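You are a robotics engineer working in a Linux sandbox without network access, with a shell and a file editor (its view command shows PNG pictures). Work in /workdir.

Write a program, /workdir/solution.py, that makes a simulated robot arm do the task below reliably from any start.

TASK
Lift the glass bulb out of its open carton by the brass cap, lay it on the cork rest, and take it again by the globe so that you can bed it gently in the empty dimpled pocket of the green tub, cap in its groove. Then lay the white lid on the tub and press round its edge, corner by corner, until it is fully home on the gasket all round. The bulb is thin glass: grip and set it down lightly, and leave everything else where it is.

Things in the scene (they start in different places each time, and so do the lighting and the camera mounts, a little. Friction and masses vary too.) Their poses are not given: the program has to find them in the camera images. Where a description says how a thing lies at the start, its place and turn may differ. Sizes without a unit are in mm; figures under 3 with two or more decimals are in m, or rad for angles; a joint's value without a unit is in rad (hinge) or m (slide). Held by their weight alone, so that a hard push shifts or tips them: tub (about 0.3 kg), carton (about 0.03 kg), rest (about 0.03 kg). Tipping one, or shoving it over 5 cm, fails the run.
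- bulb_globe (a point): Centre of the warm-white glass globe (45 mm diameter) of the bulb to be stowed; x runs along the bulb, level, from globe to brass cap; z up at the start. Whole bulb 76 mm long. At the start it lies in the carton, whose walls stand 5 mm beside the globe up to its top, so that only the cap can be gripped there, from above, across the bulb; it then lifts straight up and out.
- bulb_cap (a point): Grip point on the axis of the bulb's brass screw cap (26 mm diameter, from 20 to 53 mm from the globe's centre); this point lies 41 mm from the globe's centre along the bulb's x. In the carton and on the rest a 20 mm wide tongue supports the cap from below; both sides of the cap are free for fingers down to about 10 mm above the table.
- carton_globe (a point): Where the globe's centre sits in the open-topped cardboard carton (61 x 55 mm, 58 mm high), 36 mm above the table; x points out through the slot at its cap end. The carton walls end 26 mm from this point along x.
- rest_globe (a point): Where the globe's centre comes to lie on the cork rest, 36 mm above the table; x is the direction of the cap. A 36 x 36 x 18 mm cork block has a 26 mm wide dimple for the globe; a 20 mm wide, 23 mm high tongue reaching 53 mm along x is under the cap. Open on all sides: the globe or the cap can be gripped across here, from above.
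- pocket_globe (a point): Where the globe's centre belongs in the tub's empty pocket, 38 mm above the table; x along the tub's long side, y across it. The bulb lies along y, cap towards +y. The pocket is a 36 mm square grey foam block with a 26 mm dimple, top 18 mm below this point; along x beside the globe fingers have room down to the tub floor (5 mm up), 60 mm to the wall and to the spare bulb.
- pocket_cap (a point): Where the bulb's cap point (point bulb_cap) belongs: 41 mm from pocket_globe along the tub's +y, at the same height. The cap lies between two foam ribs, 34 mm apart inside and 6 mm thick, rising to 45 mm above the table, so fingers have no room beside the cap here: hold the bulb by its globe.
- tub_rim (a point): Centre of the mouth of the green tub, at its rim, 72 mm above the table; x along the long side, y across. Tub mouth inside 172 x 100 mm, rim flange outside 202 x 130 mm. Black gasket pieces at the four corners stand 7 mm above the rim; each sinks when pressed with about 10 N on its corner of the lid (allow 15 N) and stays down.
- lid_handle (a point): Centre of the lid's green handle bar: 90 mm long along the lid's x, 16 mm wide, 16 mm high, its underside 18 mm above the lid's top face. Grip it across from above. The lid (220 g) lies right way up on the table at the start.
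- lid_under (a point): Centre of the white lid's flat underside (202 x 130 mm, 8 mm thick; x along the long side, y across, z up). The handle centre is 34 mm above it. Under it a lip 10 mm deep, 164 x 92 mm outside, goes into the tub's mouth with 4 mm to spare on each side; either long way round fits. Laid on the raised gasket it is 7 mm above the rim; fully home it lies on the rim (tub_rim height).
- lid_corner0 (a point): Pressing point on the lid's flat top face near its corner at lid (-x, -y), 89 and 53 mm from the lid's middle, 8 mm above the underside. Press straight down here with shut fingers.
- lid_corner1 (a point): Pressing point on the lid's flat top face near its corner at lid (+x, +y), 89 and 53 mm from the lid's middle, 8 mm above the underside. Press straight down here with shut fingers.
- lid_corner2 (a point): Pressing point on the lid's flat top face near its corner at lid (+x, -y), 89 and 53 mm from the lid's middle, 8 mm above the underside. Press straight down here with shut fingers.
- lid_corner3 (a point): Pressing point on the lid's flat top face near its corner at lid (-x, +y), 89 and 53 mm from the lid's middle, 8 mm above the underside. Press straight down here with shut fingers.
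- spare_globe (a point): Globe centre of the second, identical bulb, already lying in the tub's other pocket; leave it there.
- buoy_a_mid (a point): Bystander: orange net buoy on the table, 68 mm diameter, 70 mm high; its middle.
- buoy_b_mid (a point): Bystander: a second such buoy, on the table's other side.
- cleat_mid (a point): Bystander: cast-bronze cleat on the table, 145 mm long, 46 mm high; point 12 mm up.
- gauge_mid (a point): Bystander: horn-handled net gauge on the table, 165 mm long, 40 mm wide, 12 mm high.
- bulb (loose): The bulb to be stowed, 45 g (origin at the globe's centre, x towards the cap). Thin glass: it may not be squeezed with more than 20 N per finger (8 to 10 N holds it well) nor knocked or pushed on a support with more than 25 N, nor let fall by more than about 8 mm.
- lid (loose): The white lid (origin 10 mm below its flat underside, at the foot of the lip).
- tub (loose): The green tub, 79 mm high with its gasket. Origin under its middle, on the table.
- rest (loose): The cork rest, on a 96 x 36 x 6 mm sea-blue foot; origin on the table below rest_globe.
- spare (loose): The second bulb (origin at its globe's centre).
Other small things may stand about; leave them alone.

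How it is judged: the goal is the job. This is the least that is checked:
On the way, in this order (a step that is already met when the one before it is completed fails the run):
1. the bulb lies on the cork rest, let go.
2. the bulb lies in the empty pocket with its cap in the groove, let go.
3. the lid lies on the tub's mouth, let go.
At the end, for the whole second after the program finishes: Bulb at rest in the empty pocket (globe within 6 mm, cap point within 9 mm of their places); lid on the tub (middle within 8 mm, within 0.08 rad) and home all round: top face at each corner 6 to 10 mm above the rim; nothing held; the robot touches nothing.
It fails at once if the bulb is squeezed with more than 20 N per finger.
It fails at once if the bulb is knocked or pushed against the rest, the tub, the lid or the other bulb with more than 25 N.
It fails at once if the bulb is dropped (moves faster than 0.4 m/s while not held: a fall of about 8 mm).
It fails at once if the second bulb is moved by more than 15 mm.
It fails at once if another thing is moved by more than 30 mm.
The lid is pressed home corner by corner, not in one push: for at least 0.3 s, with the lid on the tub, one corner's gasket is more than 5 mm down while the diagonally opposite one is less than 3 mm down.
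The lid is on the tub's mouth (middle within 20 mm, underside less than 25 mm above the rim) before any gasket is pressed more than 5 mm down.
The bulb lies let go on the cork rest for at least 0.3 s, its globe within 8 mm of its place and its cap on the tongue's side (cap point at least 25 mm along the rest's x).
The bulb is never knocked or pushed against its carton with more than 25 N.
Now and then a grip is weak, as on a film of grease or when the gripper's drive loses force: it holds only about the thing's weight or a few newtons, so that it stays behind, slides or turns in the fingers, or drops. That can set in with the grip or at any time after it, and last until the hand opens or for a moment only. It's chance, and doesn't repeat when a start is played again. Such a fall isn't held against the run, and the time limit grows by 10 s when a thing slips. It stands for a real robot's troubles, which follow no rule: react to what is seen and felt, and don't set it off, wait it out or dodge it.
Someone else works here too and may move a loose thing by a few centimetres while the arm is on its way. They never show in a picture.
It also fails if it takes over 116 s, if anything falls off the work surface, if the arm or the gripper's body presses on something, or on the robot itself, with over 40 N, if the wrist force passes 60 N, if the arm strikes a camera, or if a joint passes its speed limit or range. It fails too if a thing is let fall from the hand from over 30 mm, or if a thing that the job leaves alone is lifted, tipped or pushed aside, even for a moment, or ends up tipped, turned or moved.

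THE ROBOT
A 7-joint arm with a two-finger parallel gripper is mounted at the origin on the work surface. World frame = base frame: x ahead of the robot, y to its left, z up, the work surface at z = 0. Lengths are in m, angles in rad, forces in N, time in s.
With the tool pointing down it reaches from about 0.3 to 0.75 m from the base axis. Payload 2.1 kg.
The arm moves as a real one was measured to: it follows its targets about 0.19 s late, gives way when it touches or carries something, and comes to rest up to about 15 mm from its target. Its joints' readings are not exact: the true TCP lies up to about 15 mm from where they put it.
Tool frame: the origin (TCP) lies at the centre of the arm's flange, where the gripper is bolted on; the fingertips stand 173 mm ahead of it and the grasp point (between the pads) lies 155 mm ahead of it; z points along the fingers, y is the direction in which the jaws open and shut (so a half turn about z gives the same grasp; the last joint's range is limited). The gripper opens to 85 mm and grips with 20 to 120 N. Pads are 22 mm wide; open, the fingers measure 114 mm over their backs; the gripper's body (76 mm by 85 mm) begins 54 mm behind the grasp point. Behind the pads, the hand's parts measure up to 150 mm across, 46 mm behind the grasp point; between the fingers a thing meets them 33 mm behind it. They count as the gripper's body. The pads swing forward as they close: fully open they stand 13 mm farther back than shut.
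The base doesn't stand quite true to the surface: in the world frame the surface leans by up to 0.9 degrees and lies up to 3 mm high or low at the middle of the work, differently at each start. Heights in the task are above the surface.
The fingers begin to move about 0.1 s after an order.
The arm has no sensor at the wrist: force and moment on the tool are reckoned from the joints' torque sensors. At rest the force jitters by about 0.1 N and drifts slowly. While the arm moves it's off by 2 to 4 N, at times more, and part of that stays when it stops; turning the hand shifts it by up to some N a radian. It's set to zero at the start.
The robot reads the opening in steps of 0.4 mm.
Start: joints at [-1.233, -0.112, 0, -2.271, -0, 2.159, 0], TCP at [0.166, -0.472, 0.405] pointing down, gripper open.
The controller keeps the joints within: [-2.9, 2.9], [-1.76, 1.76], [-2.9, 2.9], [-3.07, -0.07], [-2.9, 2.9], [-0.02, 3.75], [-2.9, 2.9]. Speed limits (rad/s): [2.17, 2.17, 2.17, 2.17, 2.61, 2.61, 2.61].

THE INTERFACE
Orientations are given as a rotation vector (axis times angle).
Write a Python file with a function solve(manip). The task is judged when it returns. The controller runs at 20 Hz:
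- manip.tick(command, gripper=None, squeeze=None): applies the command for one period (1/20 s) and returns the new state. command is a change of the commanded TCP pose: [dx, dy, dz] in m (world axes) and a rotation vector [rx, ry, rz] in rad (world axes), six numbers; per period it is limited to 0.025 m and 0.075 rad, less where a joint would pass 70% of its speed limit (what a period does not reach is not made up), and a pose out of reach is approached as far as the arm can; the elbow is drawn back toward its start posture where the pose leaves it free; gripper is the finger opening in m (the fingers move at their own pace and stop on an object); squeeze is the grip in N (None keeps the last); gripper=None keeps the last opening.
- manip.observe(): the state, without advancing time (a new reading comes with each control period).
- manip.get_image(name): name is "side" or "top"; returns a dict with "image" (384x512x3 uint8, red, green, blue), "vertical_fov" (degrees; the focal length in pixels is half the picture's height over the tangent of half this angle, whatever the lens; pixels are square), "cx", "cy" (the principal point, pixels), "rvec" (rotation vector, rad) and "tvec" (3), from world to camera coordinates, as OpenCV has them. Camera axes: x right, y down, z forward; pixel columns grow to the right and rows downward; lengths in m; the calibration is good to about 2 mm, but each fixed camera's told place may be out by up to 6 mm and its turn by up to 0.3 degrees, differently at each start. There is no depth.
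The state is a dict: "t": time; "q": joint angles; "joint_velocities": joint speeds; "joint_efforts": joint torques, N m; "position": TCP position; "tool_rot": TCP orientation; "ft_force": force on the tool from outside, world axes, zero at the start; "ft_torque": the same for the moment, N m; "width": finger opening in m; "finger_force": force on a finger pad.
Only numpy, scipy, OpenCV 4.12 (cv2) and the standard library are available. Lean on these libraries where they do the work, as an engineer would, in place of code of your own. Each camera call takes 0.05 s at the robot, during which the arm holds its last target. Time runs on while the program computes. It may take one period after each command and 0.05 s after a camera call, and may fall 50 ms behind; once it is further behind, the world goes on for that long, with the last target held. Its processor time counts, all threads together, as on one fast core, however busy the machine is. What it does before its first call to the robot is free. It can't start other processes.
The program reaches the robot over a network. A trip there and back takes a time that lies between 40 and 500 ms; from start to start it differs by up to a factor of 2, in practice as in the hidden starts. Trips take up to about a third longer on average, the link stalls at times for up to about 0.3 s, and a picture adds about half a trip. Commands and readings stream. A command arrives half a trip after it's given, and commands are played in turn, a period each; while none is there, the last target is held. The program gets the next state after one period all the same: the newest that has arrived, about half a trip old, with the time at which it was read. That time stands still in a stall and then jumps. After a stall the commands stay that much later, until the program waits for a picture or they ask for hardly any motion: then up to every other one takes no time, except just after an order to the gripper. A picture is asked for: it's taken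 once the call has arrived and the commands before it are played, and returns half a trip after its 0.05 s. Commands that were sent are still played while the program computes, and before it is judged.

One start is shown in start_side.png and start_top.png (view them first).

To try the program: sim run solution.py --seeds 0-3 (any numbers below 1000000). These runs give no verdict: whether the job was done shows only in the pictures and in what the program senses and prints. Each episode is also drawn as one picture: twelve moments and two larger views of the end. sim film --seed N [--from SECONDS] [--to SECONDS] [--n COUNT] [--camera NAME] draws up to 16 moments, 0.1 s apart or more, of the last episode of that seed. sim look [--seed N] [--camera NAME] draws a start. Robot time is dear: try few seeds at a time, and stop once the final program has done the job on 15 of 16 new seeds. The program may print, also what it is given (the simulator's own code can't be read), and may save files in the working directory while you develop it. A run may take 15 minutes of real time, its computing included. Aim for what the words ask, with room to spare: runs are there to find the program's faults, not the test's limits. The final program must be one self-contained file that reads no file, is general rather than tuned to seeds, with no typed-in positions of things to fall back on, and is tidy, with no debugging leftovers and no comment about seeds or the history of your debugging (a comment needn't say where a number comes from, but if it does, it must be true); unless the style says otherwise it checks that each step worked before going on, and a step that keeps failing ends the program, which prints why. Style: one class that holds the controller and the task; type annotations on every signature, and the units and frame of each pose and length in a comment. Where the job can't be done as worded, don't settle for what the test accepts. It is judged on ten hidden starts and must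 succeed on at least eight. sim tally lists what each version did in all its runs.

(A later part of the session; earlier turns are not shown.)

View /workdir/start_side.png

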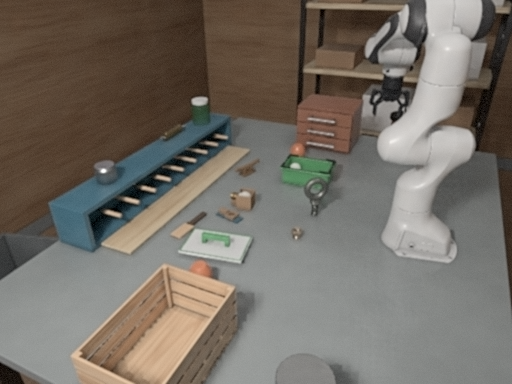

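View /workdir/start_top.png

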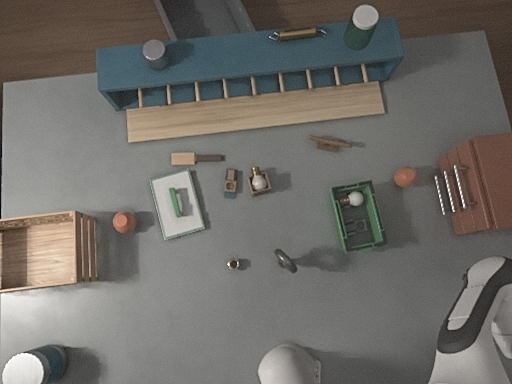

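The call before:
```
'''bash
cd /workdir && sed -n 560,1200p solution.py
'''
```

```text

ALONG_TABLE = np.eye(6)[[0, 1, 5]]  # a thing's x, y and yaw
BETWEEN_PADS = np.eye(6)[[0, 2, 4]]  # a thing's x, z and pitch


class BulbPacker:
    """The controller and the task. A step that goes wrong raises RuntimeError and is tried again."""

    def __init__(self, manip: Any) -> None:
        self.manip = manip
        self.state = manip.observe()
        self.start_posture = np.array(self.state["q"])  # rad
        self.estimate, self.covariance = np.zeros(len(PRIOR)), np.diag(PRIOR ** 2)
        self.anchors: dict[str, Array] = {}  # pose that a thing's slot corrects: table frame, or tool if held
        self.held: Optional[str] = None
        self.slack = 0  # readings in a row without any force on the pads
        self.bulb_seat: Optional[str] = "carton"  # the thing that the bulb lies on, if any
        self.rested = False  # the bulb has lain on the cork rest
        self.pictures: dict[str, Record] = {}
        self.delay = 14  # periods from a command to the reading that shows it; timed with each pair of pictures
        self.posture = self.start_posture.copy()  # rad, the joint readings wanted now
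        self.speeds = np.zeros(7)  # rad/s, the joint speeds wanted now
        self.slide = np.zeros(7)  # -1..1, the way each joint last moved
        self.commanded = link_frames(self.posture)[-1]  # the robot's target pose, world frame
        self.trim = np.zeros(6)  # added to the aim to cancel what the arm's model misses
        self.aim = pose_aim(self.tool(self.posture))
        self.trail = [self.aim]  # the latest aims
        self.push = 0.0  # N, downward force asked for
        self.opening, self.squeeze = 0.085, LEAST_SQUEEZE  # m, N

    # ------------------------------------------------------------ the estimate
    def table(self, estimate: Optional[Array] = None) -> Array:
        """The table frame's pose in the world; its height is counted at the middle of the work area."""
        height, *lean = (self.estimate if estimate is None else estimate)[TABLE]
        middle = np.mean(WORK_AREA[:2])
        return pose((middle, 0, height), (*lean, 0)) @ pose((-middle, 0, 0))

    def tool(self, q: Array, estimate: Optional[Array] = None) -> Array:
        """The tool's true pose in the table frame at these joint readings."""
        estimate = self.estimate if estimate is None else estimate
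        return np.linalg.inv(self.table(estimate)) @ link_frames(q + estimate[JOINTS])[-1]

    def local(self, name: str, estimate: Optional[Array] = None) -> Array:
        """A thing's or camera's pose in the frame that it is anchored to."""
        correction = (self.estimate if estimate is None else estimate)[SLOTS[name]]
        return self.anchors[name] @ pose(correction[:3], correction[3:])

    def where(self, name: str, q: Optional[Array] = None, estimate: Optional[Array] = None) -> Array:
        """A thing's pose in the table frame."""
        if name != self.held:
            return self.local(name, estimate)
        return self.tool(self.state["q"] if q is None else q, estimate) @ self.local(name, estimate)

    def seat(self, name: str) -> Array:
        """The pose of a bulb that lies properly on this thing, in the table frame."""
        return self.where(name) @ level(*SEATS[name])

    def view(self, name: str, estimate: Optional[Array] = None) -> Record:
        """A camera's latest picture with its corrected pose."""
        return Record(**vars(self.pictures[name]), frame=np.linalg.inv(self.local(name, estimate)) @ self.table(estimate))

    def anchor(self, name: str, where: Array, doubt: Sequence[float]) -> None:
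        """Start afresh on a thing: its pose, and the standard deviations (m, rad; own frame) of that."""
        slot = SLOTS[name]
        self.anchors[name], self.estimate[slot] = where, 0
        self.covariance[slot], self.covariance[:, slot] = 0, 0
        self.covariance[slot, slot] = np.diag(np.square(doubt))

    def learn(self, error: Callable[[Array], Array], noise: Array) -> bool:
        """Kalman update towards an error of zero, unless the measurement is implausible."""
        now = error(self.estimate)
        slope = np.zeros((len(now), len(self.estimate)))
        for i in np.flatnonzero(np.diag(self.covariance)):
            slope[:, i] = (error(self.estimate + 1e-5 * (np.arange(len(self.estimate)) == i)) - now) / 1e-5
        spread = slope @ self.covariance @ slope.T + noise
        if now @ np.linalg.solve(spread, now) > 25:
            return False
        gain = np.linalg.solve(spread, slope @ self.covariance).T
        before = pose_aim(self.tool(self.posture))
        self.estimate = self.estimate - gain @ now
        self.covariance = self.covariance - gain @ spread @ gain.T
        shift = pose_aim(self.tool(self.posture)) - before  # the arm stays; only the name of its place changes
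        self.aim, self.trail = self.aim + shift, [aim + shift for aim in self.trail]
        return True

    def learn_fit(self, camera: str, fit: Record, where: Callable[[Array], Array]) -> bool:
        """Use a fit of something whose pose in the table frame is where(estimate)."""
        def error(estimate: Array) -> Array:
            pixels = project(self.view(camera, estimate), apply(where(estimate), fit.points))
            return fit.to_values @ (pixels.ravel() - fit.pixels)
        return self.learn(error, fit.noise)

    # ------------------------------------------------------------ seeing
    def take_pictures(self) -> None:
        """Take both pictures; the arm should be still."""
        for name in ("top", "side"):
            asked = self.state["t"]
            shot = self.manip.get_image(name)
            self.state = self.manip.observe()
            if name == "side":  # a picture takes a period and one and a half trips; the arm itself adds a little
                self.delay = min(self.delay, round((self.state["t"] - asked - PERIOD) / 1.5 / PERIOD + 3.3))
            image = np.asarray(shot["image"])
            if name not in self.pictures:
                self.anchors[name] = np.linalg.inv(pose(shot["tvec"], shot["rvec"]))
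                self.pictures[name] = Record(
                    name=name, image=image, plate=image.copy(), centre=np.array([shot["cx"], shot["cy"]]),
                    focal=len(image) / 2 / np.tan(np.radians(shot["vertical_fov"]) / 2))
                self.pictures[name].tone = table_tone(self.view(name))
            self.pictures[name].image, self.pictures[name].q = image, np.array(self.state["q"])
        # The robot goes on drawing its elbow back while no commands come.
        moves = jacobian(link_frames(self.posture))
        self.posture += (np.eye(7) - np.linalg.pinv(moves) @ moves) @ (self.state["q"] - self.posture)

    def arm_pixels(self, view: Record, q: Array) -> Array:
        """The pixels that the arm covers at these joint readings."""
        covered = np.zeros(view.image.shape[:2], np.uint8)
        frames = np.linalg.inv(self.table()) @ link_frames(q + self.estimate[JOINTS])
        for link, start, end, radius in ARM_HULL:
            points = apply(frames[link], np.linspace(start, end, 8))
            for pixel, seen in zip(project(view, points), apply(view.frame, points)):
                size = view.focal * radius * np.linalg.norm(seen) / seen[2] ** 2 + 2
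                cv2.circle(covered, np.rint(pixel).astype(int).tolist(), int(size), 1, -1)
        return (covered > 0) | silhouette(view, model(hand_faces(self.state["width"])), frames[-1])

    def free_pixels(self, view: Record, name: str) -> Array:
        """The pixels in which neither the arm nor another thing can hide this one."""
        def distance(thing: str) -> float:
            middle = apply(self.where(thing, view.q), MODELS[thing].points).mean(0)
            return float(np.linalg.norm(apply(view.frame, middle)))

        hidden = self.arm_pixels(view, view.q)
        for other in MODELS:
            if other == name or other not in self.anchors or name == self.held or (name, other) == ("bulb", "tub"):
                continue
            if other in (self.held, "bulb") or distance(other) < distance(name):
                hidden |= silhouette(view, MODELS[other], self.where(other, view.q))
        return ~hidden

    def sight(self, name: str, camera: str, reach: int) -> Optional[Record]:
        """Fit a thing within reach px of where it should be; None if the camera sees too little of it."""
        view = self.view(camera)
        where, free = self.where(name, view.q), self.free_pixels(view, name)
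        own = silhouette(view, MODELS[name], where)
        if (own & free).sum() < max(0.15 * own.sum(), 100):
            return None
        fit = locate(view, MODELS[name], [where], ALONG_TABLE, reach, free, name == self.held)
        fit.moved = np.sqrt(2 * np.mean((project(view, apply(where, fit.points)).ravel() - fit.pixels) ** 2))  # px
        fit.good = fit.explained > 0.55
        return fit

    def measure(self, name: str, camera: str, reach: int) -> bool:
        """Improve the estimate of a thing from one picture, if it shows there."""
        fit, q = self.sight(name, camera, reach), self.pictures[camera].q
        return bool(fit and fit.good and self.learn_fit(camera, fit, lambda estimate: self.where(name, q, estimate)))

    def measure_arm(self) -> bool:
        """Improve the estimate from the wrist's disc, seen from above, and the empty hand, seen from the side."""
        top, seen = self.view("top"), False
        wrist = np.r_[top.q[:6], 0]
        edge = apply(self.tool(wrist), WRIST_DISC)
        shift = find_disc(top, edge, 14)
        if shift is not None:
            middle = project(top, edge).mean(0) + shift
            seen = self.learn(lambda estimate: project(self.view("top", estimate), apply(
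                self.tool(wrist, estimate), WRIST_DISC)).mean(0) - middle, 0.2 ** 2 * np.eye(2))
        if self.held:
            return seen
        side = self.view("side")
        tool = self.tool(side.q)
        across = side.frame[:3, :3] @ tool[:3, :3]  # the camera's axes in the tool frame
        axes = np.array([[*across[0], 0, 0, 0], [*across[1], 0, 0, 0], [0, 0, 0, *across[2]]])
        fit = locate(side, model(hand_faces(self.state["width"])), [tool], axes, 6, np.ones(side.image.shape[:2]), True)
        fit.noise += np.diag([0.1, 0.1, 4])  # the links are only sketched, which spoils the turn most
        return fit.explained > 0.7 and self.learn_fit("side", fit, lambda estimate: self.tool(side.q, estimate)) and seen

    def look(self) -> bool:
        """Stop, take pictures and learn what they say of the arm. Tells whether the arm was made out."""
        self.wait(0.25)
        self.take_pictures()
        seen = self.measure_arm()
        for camera, picture in self.pictures.items():
            view = self.view(camera)
            hidden = self.arm_pixels(view, view.q)
            if self.held:
                hidden |= silhouette(view, MODELS[self.held], self.where(self.held))
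            clear = cv2.dilate(np.uint8(hidden), np.ones((15, 15), np.uint8)) == 0
            picture.plate[clear] = picture.image[clear]
        return seen

    def find(self, name: str) -> None:
        """Find a thing anywhere on the table in the latest pictures."""
        top = self.view("top")
        score, where = search_table(top, name, ~self.arm_pixels(top, top.q), False)
        if score < 0.15:
            raise RuntimeError(f"the {name} is nowhere to be seen")
        self.anchor(name, where, ON_TABLE)
        if not self.measure(name, "top", 3):
            raise RuntimeError(f"what looks most like the {name} does not fit its shape")

    def step_aside(self, point: Array, radius: float) -> None:
        """Swing about the base just far enough for the top camera to see a disc (m, table frame), and look."""
        view = self.view("top")
        ring = np.vstack([circle(r, 24) for r in np.linspace(0, radius, 4)]) + point
        columns, rows = np.clip(project(view, ring), 0, np.array(view.image.shape[1::-1]) - 1).astype(int).T
        bearing = np.arctan2(self.aim[1], self.aim[0])
        for goal in sorted(np.arange(-1.2, 0.85, 0.08), key=lambda angle: abs(angle - bearing)):
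            if not self.arm_pixels(view, self.posture + (goal - bearing) * np.eye(7)[0])[rows, columns].any():
                break
        distance = min(np.hypot(*self.aim[:2]), 0.62)
        height = max(self.aim[2], CARRY["lid"])
        self.move(at_height(self.aim, height))
        self.move(aim_at((distance * np.cos(goal), distance * np.sin(goal), height), self.aim[5] + goal - bearing))
        self.look()

    def find_again(self, name: str) -> None:
        """Get out of the top camera's way and find a thing that may have been moved."""
        self.step_aside(self.where(name)[:3, 3], np.abs(MODELS[name].points[:, :2]).max() + 0.04)
        self.find(name)
        self.measure(name, "side", 3)

    def in_place(self, name: str) -> Optional[bool]:
        """Whether the latest pictures show a thing where it was; None if neither shows enough of it."""
        for camera in ("top", "side"):
            fit = self.sight(name, camera, 10)
            if fit and fit.good:
                return bool(fit.moved < 1.2)
        return False if fit else None

    def approach(self, name: str, hover: Callable[[], Array]) -> None:
        """Go to an aim over a thing, following the thing if someone moves it meanwhile."""
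        for attempt in range(ATTEMPTS):
            self.move(hover())
            self.look()
            verdict = self.in_place(name)
            if verdict or (verdict is None and attempt > 0):
                return
            print(f"{self.state['t']:.1f} s: the {name} is {'hidden' if verdict is None else 'not where it was'}")
            self.find_again(name)
        raise RuntimeError(f"the {name} is never where it was last seen")

    # ------------------------------------------------------------ moving
    def reached(self) -> Array:
        """The aim that the latest joint readings amount to."""
        return pose_aim(self.tool(self.state["q"]))

    def tick(self, aim: Array, trimmed: Sequence[float] = (1, 1, 1, 1, 1, 1)) -> None:
        """Follow an aim for one period, leading the arm by what its friction and damping will hold back."""
        self.aim, self.trail = aim, self.trail[-self.delay - 3:] + [aim]
        lever = np.array([1, 1, 1, 0.1, 0.1, 0.1])  # m per m and m per rad
        error = self.trail[max(0, len(self.trail) - 1 - self.delay)] - self.reached()
        error -= np.clip(error, -0.0003 / lever, 0.0003 / lever)
        calm = 1 / (1 + (np.ptp(self.trail, axis=0) * lever / 0.002) ** 2)
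        calm[[0, 1, 3, 4, 5]] *= min(calm[[0, 1, 5]])
        self.trim += 0.4 / self.delay * calm * trimmed * error
        self.trim = np.clip(self.trim, -0.008 / lever, 0.008 / lever)

        goal = self.table() @ aim_pose(aim + self.trim)
        posture = self.posture
        for pull in (ELBOW_PULL * (self.start_posture - posture), np.zeros(7)):
< truncated lines 260-303 >
...g), radius * np.sin(bearing), others])

    def settle(self) -> None:
        """Wait until the pinch point is within a millimetre or so of its aim."""
        for count in range(30):
            error = np.abs(self.aim - self.reached())
            if count >= self.delay and np.all(error < (0.0011, 0.0011, 0.002, 0.02, 0.02, 0.012)):
                return
            self.tick(self.aim)
        if error[:3].max() > 0.004:
            raise RuntimeError("the hand does not get to its aim")

    def lower(self, goal: Array, enough: float) -> float:
        """Set down what is held at an aim, until it pushes back with enough force (N).

        Gives the height (m) above the aim at which it came to rest.
        """
        self.move(at_height(goal, goal[2] + 0.014), 0.16)
        self.settle()
        forces: list[float] = []
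        for height in np.r_[np.arange(0.014, -0.010, -0.0007), [-0.010] * self.delay]:
            self.tick(at_height(goal, goal[2] + height), (height > 0.005, height > 0.005, 0, 0, 0, 0))
            forces.append(self.state["ft_force"][2])
            # The force reading shifts as the arm starts to move, so count from its least value after that.
            moving = forces[self.delay + 2:]
            if len(moving) > 3 and np.mean(moving[-2:]) - np.convolve(moving, np.ones(3) / 3, "valid").min() > enough:
                break
        else:
            raise RuntimeError(f"nothing bears the {self.held} where it should be set down")
        landed = self.reached()[2]
        for height in np.linspace(self.aim[2], landed - 0.001, 4)[1:]:
            self.tick(at_height(goal, height), np.zeros(6))
        return float(landed - goal[2])

    def set_fingers(self, opening: float) -> None:
        """Order an opening (m) and wait until the readings show that the fingers have stopped."""
        self.opening, widths = opening, []
        while len(widths) < self.delay + 3 or np.ptp(widths[-3:]) > 0.0005 and len(widths) < 50:
            read = self.state["t"]
            self.tick(self.aim, np.zeros(6))
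            if self.state["t"] > read:
                widths.append(self.state["width"])

    def grip_bulb(self, size: float) -> None:
        """Grip a part of the bulb that is size (m) across.

        Even the least squeeze would break the glass, so the force is set through the opening, in steps
        that stay harmless if the drive is weak for a while and then recovers.
        """
        self.set_fingers(size + 0.001)
        while self.state["finger_force"] < 0.2 and self.opening > size - 0.002:
            self.set_fingers(self.opening - 0.0006)
        least = self.opening - 0.0012
        while self.state["finger_force"] < BULB_FORCE - 1 and self.opening > least:
            self.set_fingers(max(least, self.opening - (BULB_FORCE - self.state["finger_force"]) / PAD_STIFFNESS))
        if self.state["finger_force"] < BULB_FORCE / 2:
            raise RuntimeError(f"the grip on the bulb is only {self.state['finger_force']:.1f} N")
        self.held = "bulb"

    def grip_lid(self) -> None:
        self.squeeze = LID_SQUEEZE
        self.set_fingers(0.0)
        if abs(self.state["width"] - 0.016) > 0.004 or self.state["finger_force"] < LID_SQUEEZE / 4:
            raise RuntimeError(f"the fingers shut to {1000 * self.state['width']:.0f} mm with "
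                               f"{self.state['finger_force']:.0f} N, which is no grip on the lid's handle")
        self.held = "lid"

    def let_go(self, opening: float) -> None:
        """Open the fingers to an opening (m); what they held stays where it is."""
        if self.held:
            self.anchor(self.held, self.where(self.held), ON_TABLE)
        self.held, self.opening, self.squeeze = None, opening, LEAST_SQUEEZE
        for _ in range(30):
            self.tick(self.aim, np.zeros(6))
            if self.state["width"] > opening - 0.003:
                return
        raise RuntimeError("the fingers do not open")

    def lean_clear(self, point: Array, yaw: float, opening: float) -> Array:
        """The aim at a point of the bulb (m, table frame), leaning as needed to keep the hand off the tub."""
        hand = model(hand_faces(opening)).points
        into_tub = np.linalg.inv(self.where("tub"))

        def clearance(aim: Array) -> float:
            outside = np.abs(apply(into_tub @ aim_pose(aim), hand)) - (0.101, 0.065, 0.079)
            return min(0.012, float(np.linalg.norm(np.maximum(outside, 0), axis=1).min()))

        return max((aim_at(point, yaw, lean) for lean in (0, 0.12, -0.12, 0.24, -0.24, 0.36, -0.36)), key=clearance)

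    # ------------------------------------------------------------ the bulb
    def bulb_aim(self, bulb: Array, along: float, bound_for: str, opening: float) -> Array:
        """The aim for gripping a bulb (pose in the table frame) at along (m) from its globe's centre."""
        point, seat = apply(bulb, (along, 0, 0)), self.seat(bound_for)
        flip = min((0, np.pi), key=lambda turn: max(abs(off_radial(point, heading(bulb) + turn)),
                                                    abs(off_radial(seat[:3, 3], heading(seat) + turn))))
        return self.lean_clear(point, heading(bulb) + flip, opening)

    def pick_bulb(self, bound_for: str) -> None:
        """Lift the bulb: out of the carton by its cap, from anywhere else by its globe."""
        along, size, opening = (CAP_GRIP, 0.026, 0.044) if self.bulb_seat == "carton" else (0.0, 0.045, 0.062)

        def bulb() -> Array:
            return self.seat(self.bulb_seat) if self.bulb_seat else self.where("bulb")

        def target() -> Array:
            return self.bulb_aim(bulb(), along, bound_for, opening)

        self.opening = opening
        if self.bulb_seat == "carton":
            self.approach("carton", lambda: at_height(target(), 0.095))
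        elif np.linalg.norm((target() - self.aim)[:3]) > 0.05:
            self.move(at_height(target(), CARRY["tub"]))
        if self.aim[2] > target()[2] + 0.02:
            self.move(at_height(target(), self.aim[2]))
            self.settle()
        self.move(target(), 0.12)
        self.settle()
        lying = bulb()
        self.grip_bulb(size)
        # The pads centre the bulb and lay it square; its place along them and its droop stay as they were.
        cap = np.linalg.solve(self.tool(self.state["q"]), lying)
        upright = pose(cap[:3, 3] * (1, 0, 1), (np.pi, 0, 0) if cap[0, 0] > 0 else (0, np.pi, 0))
        self.anchor("bulb", upright, (0.002, 0.0003, 0.002, 0, 0.03, 0.01))
        self.bulb_seat = None
        self.move(at_height(self.aim, CARRY[bound_for]), 0.16)

    def sight_held_bulb(self) -> Record:
        """Fit the bulb between the pads in the side picture, at any droop about the pinch point."""
        side = self.view("side")
        tool, was = self.tool(side.q), self.local("bulb")
        near = np.sign(np.linalg.inv(side.frame @ tool)[1, 3])
        hand, whole = model(hand_faces(self.state["width"])), (0, 0, *side.image.shape[1::-1])
        area = left, top, width, height = window(side, apply(tool, hand.points), 4)
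        drawn = blur(draw(side, hand, tool, area, hand.colours * hand.colours[:, 3:]), 0.9)
        side.plate = crop(side.plate, whole)
        side.plate[top:top + height, left:left + width] = (crop(side.plate, area) * (1 - drawn[..., 3:])
                                                           + crop(side.tone, area) * drawn[..., :3])
        free = ~silhouette(side, model(finger_faces(self.state["width"], near)), tool)
        pinch, heavy_side = pose((0, 0, PINCH)), np.sign(apply(was, (0.015, 0, 0))[0])
        droops = [tool @ pinch @ pose(turn=(0, -heavy_side * angle, 0)) @ np.linalg.inv(pinch) @ was
                  for angle in np.arange(-0.4, 1.7, 0.2)]
        return locate(side, MODELS["bulb"], droops, BETWEEN_PADS, 2, free, True)

    def measure_held_bulb(self) -> None:
        """See how the bulb sits between the pads: a weak grip lets it slide and droop."""
        fit, q = self.sight_held_bulb(), self.pictures["side"].q
        if fit.explained > 0.7 and not self.learn_fit("side", fit, lambda estimate: self.where("bulb", q, estimate)):
            print(f"{self.state['t']:.1f} s: the bulb has shifted in the fingers")
            self.anchor("bulb", np.linalg.solve(self.tool(q), fit.pose), (0.002, 0.0003, 0.002, 0, 0.1, 0.01))

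    def laying_path(self, name: str, opening: float) -> list[Array]:
        """Aims that put the held bulb's lower end on its seat and swing it level about that end."""
        seat, bulb = self.seat(name), self.local("bulb")
        yaw = heading(seat) + (0 if bulb[1, 1] < 0 else np.pi)
        droop = np.arctan2(bulb[2, 0], -bulb[2, 2])  # rad, cap below globe
        end = np.array([CAP_END if droop > 0 else 0, 0, 0])
        to_pinch = apply(np.linalg.inv(bulb), (0, 0, PINCH)) - end  # m, bulb frame
        points = [apply(seat @ pose(end, (0, angle, 0)), to_pinch)
                  for angle in np.linspace(droop, 0, 1 + int(abs(droop) / 0.15))[:-1].tolist() + [0]]
        lean = 0.0 if name == "tub" else self.lean_clear(points[-1], yaw, opening)[3]
        return [aim_at(point, yaw, lean) for point in points]

    def lay_bulb(self, name: str) -> None:
        """Lay the held bulb on the rest or in the tub's pocket and open the fingers."""
        opening = 0.056 if name == "tub" else 0.062
        self.approach(name, lambda: at_height(self.laying_path(name, opening)[-1], CARRY[name]))
        self.measure_held_bulb()
        *swing, goal = self.laying_path(name, opening)
        self.move(at_height((swing or [goal])[0], self.aim[2]))
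        for aim in swing:
            if aim[2] > goal[2] + 0.014:
                self.move(aim, 0.06)
        height = self.lower(goal, 3.0)
        print(f"{self.state['t']:.1f} s: the bulb met the {name} {1000 * height:+.1f} mm from the expected height")
        if height > 0.006:
            raise RuntimeError(f"the bulb does not go down onto its seat on the {name}")
        self.let_go(opening)
        self.bulb_seat = name
        self.anchor("bulb", self.seat(name), ON_TABLE)

    def find_bulb(self) -> None:
        """Find the bulb after a mishap, and see whether it lies on a seat."""
        self.anchors.pop("bulb", None)
        self.step_aside(np.array([0.52, 0, 0]), 0.3)
        self.find("tub")
        top = self.view("top")
        free = ~(self.arm_pixels(top, top.q) | silhouette(top, MODELS["bulb"], self.where("tub") @ level(*SPARE, np.pi / 2)))
        raise NotImplementedError

    def stow_bulb(self) -> None:
        """Take the bulb from wherever it is to the pocket, by way of the rest if it has not lain there yet."""
        if not self.rested:
            if not self.held:
                self.pick_bulb("rest")
            self.lay_bulb("rest")
            self.wait(0.2, np.zeros(6))
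            self.rested = True
        if not self.held:
            self.pick_bulb("tub")
        self.lay_bulb("tub")
        self.move(at_height(self.aim, CARRY["lid"]), 0.2)

    # ------------------------------------------------------------ the lid
    def lid_aim(self) -> Array:
        """The aim for gripping the handle, the way round that needs the least turn to the tub."""
        lid, tub = self.where("lid"), heading(self.where("tub"))
        return aim_at(apply(lid, (0, 0, HANDLE_GRIP)), wrap(tub, np.pi) + wrap(heading(lid) - tub, np.pi))

    def pick_lid(self) -> None:
        self.opening = 0.05
        self.approach("lid", lambda: at_height(self.lid_aim(), self.lid_aim()[2] + 0.08))
        self.move(at_height(self.lid_aim(), self.aim[2]))
        self.move(self.lid_aim(), 0.16)
        self.settle()
        lying = self.where("lid")
        self.grip_lid()
        middle = np.linalg.solve(self.tool(self.state["q"]), lying)[:3, 3]
        self.anchor("lid", pose(middle * (1, 0, 1), (np.pi, 0, 0)), (0.003, 0.0005, 0.0015, 0.005, 0.01, 0.008))
        self.move(at_height(self.aim, CARRY["lid"]), 0.2)

    def lid_on_tub(self) -> Array:
        """The aim at which the held lid lies on the raised gasket."""
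        tub = self.where("tub")
        lid = level(*tub[:2, 3], LID_RAISED, wrap(heading(tub), np.pi))
        return pose_aim(lid @ np.linalg.inv(self.local("lid")))

    def lay_lid(self) -> None:
        self.approach("tub", lambda: at_height(self.lid_on_tub(), CARRY["lid"]))
        if not any([self.measure("lid", camera, 4) for camera in ("top", "side")]):
            raise RuntimeError("the lid cannot be made out in the hand")
        goal = self.lid_on_tub()
        self.move(at_height(goal, self.aim[2]))
        height = self.lower(goal, 4.0)
        print(f"{self.state['t']:.1f} s: the lid met the tub {1000 * height:+.1f} mm from the expected height")
        self.let_go(0.04)
        self.move(at_height(self.aim, 0.15), 0.2)

    def press_corner(self, corner: Sequence[float], force: float) -> float:
        """Press a corner (m, tub frame) with a force (N). Gives the lid's height there above home (m)."""
        home = aim_at(apply(self.where("tub"), (*corner, LID_HOME_TOP + FINGERTIP - PINCH)), self.aim[5])
        self.move(at_height(home, max(self.aim[2], home[2] + 0.022)))
        self.move(at_height(home, home[2] + 0.014), 0.2)
        for share in np.linspace(0, 1, 17)[1:]:
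            self.push = force * max(0.0, 1.4 * share - 0.4)
            self.tick(at_height(home, home[2] + 0.014 * (1 - share)), np.zeros(6))
        self.wait(0.35 + self.delay * PERIOD, np.zeros(6))
        height = self.reached()[2] - home[2]
        for self.push in np.linspace(force, 0, 5)[1:]:
            self.tick(self.aim, np.zeros(6))
        self.move(at_height(home, home[2] + 0.022), 0.2)
        return float(height)

    def press_lid(self) -> None:
        self.opening = 0.0
        heights = [self.press_corner(corner, 16.0) for corner in CORNERS]
        print(f"{self.state['t']:.1f} s: corners at {np.round(1000 * np.array(heights), 1)} mm above home")
        self.move(at_height(self.aim, 0.16))

    # ------------------------------------------------------------ the job
    def survey(self) -> None:
        """Find everything, and take a first look at the hand on the way to the carton."""
        self.take_pictures()
        names = ("tub", "lid", "carton", "rest")
        for name in names:
            self.find(name)
        for name in names:
            self.measure(name, "side", 6)
        self.opening = 0.06
        carton = self.where("carton")[:3, 3]
        bearing = np.arctan2(carton[1], carton[0]) - 0.3
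        self.move(aim_at((0.52 * np.cos(bearing), 0.52 * np.sin(bearing), CARRY["tub"]), -1.0))
        self.look()

    def run(self) -> None:
        self.survey()
        self.stow_bulb()
        self.pick_lid()
        self.lay_lid()
        self.press_lid()
        self.step_aside(self.where("tub")[:3, 3], 0.13)


def solve(manip: Any) -> None:
    BulbPacker(manip).run()
```

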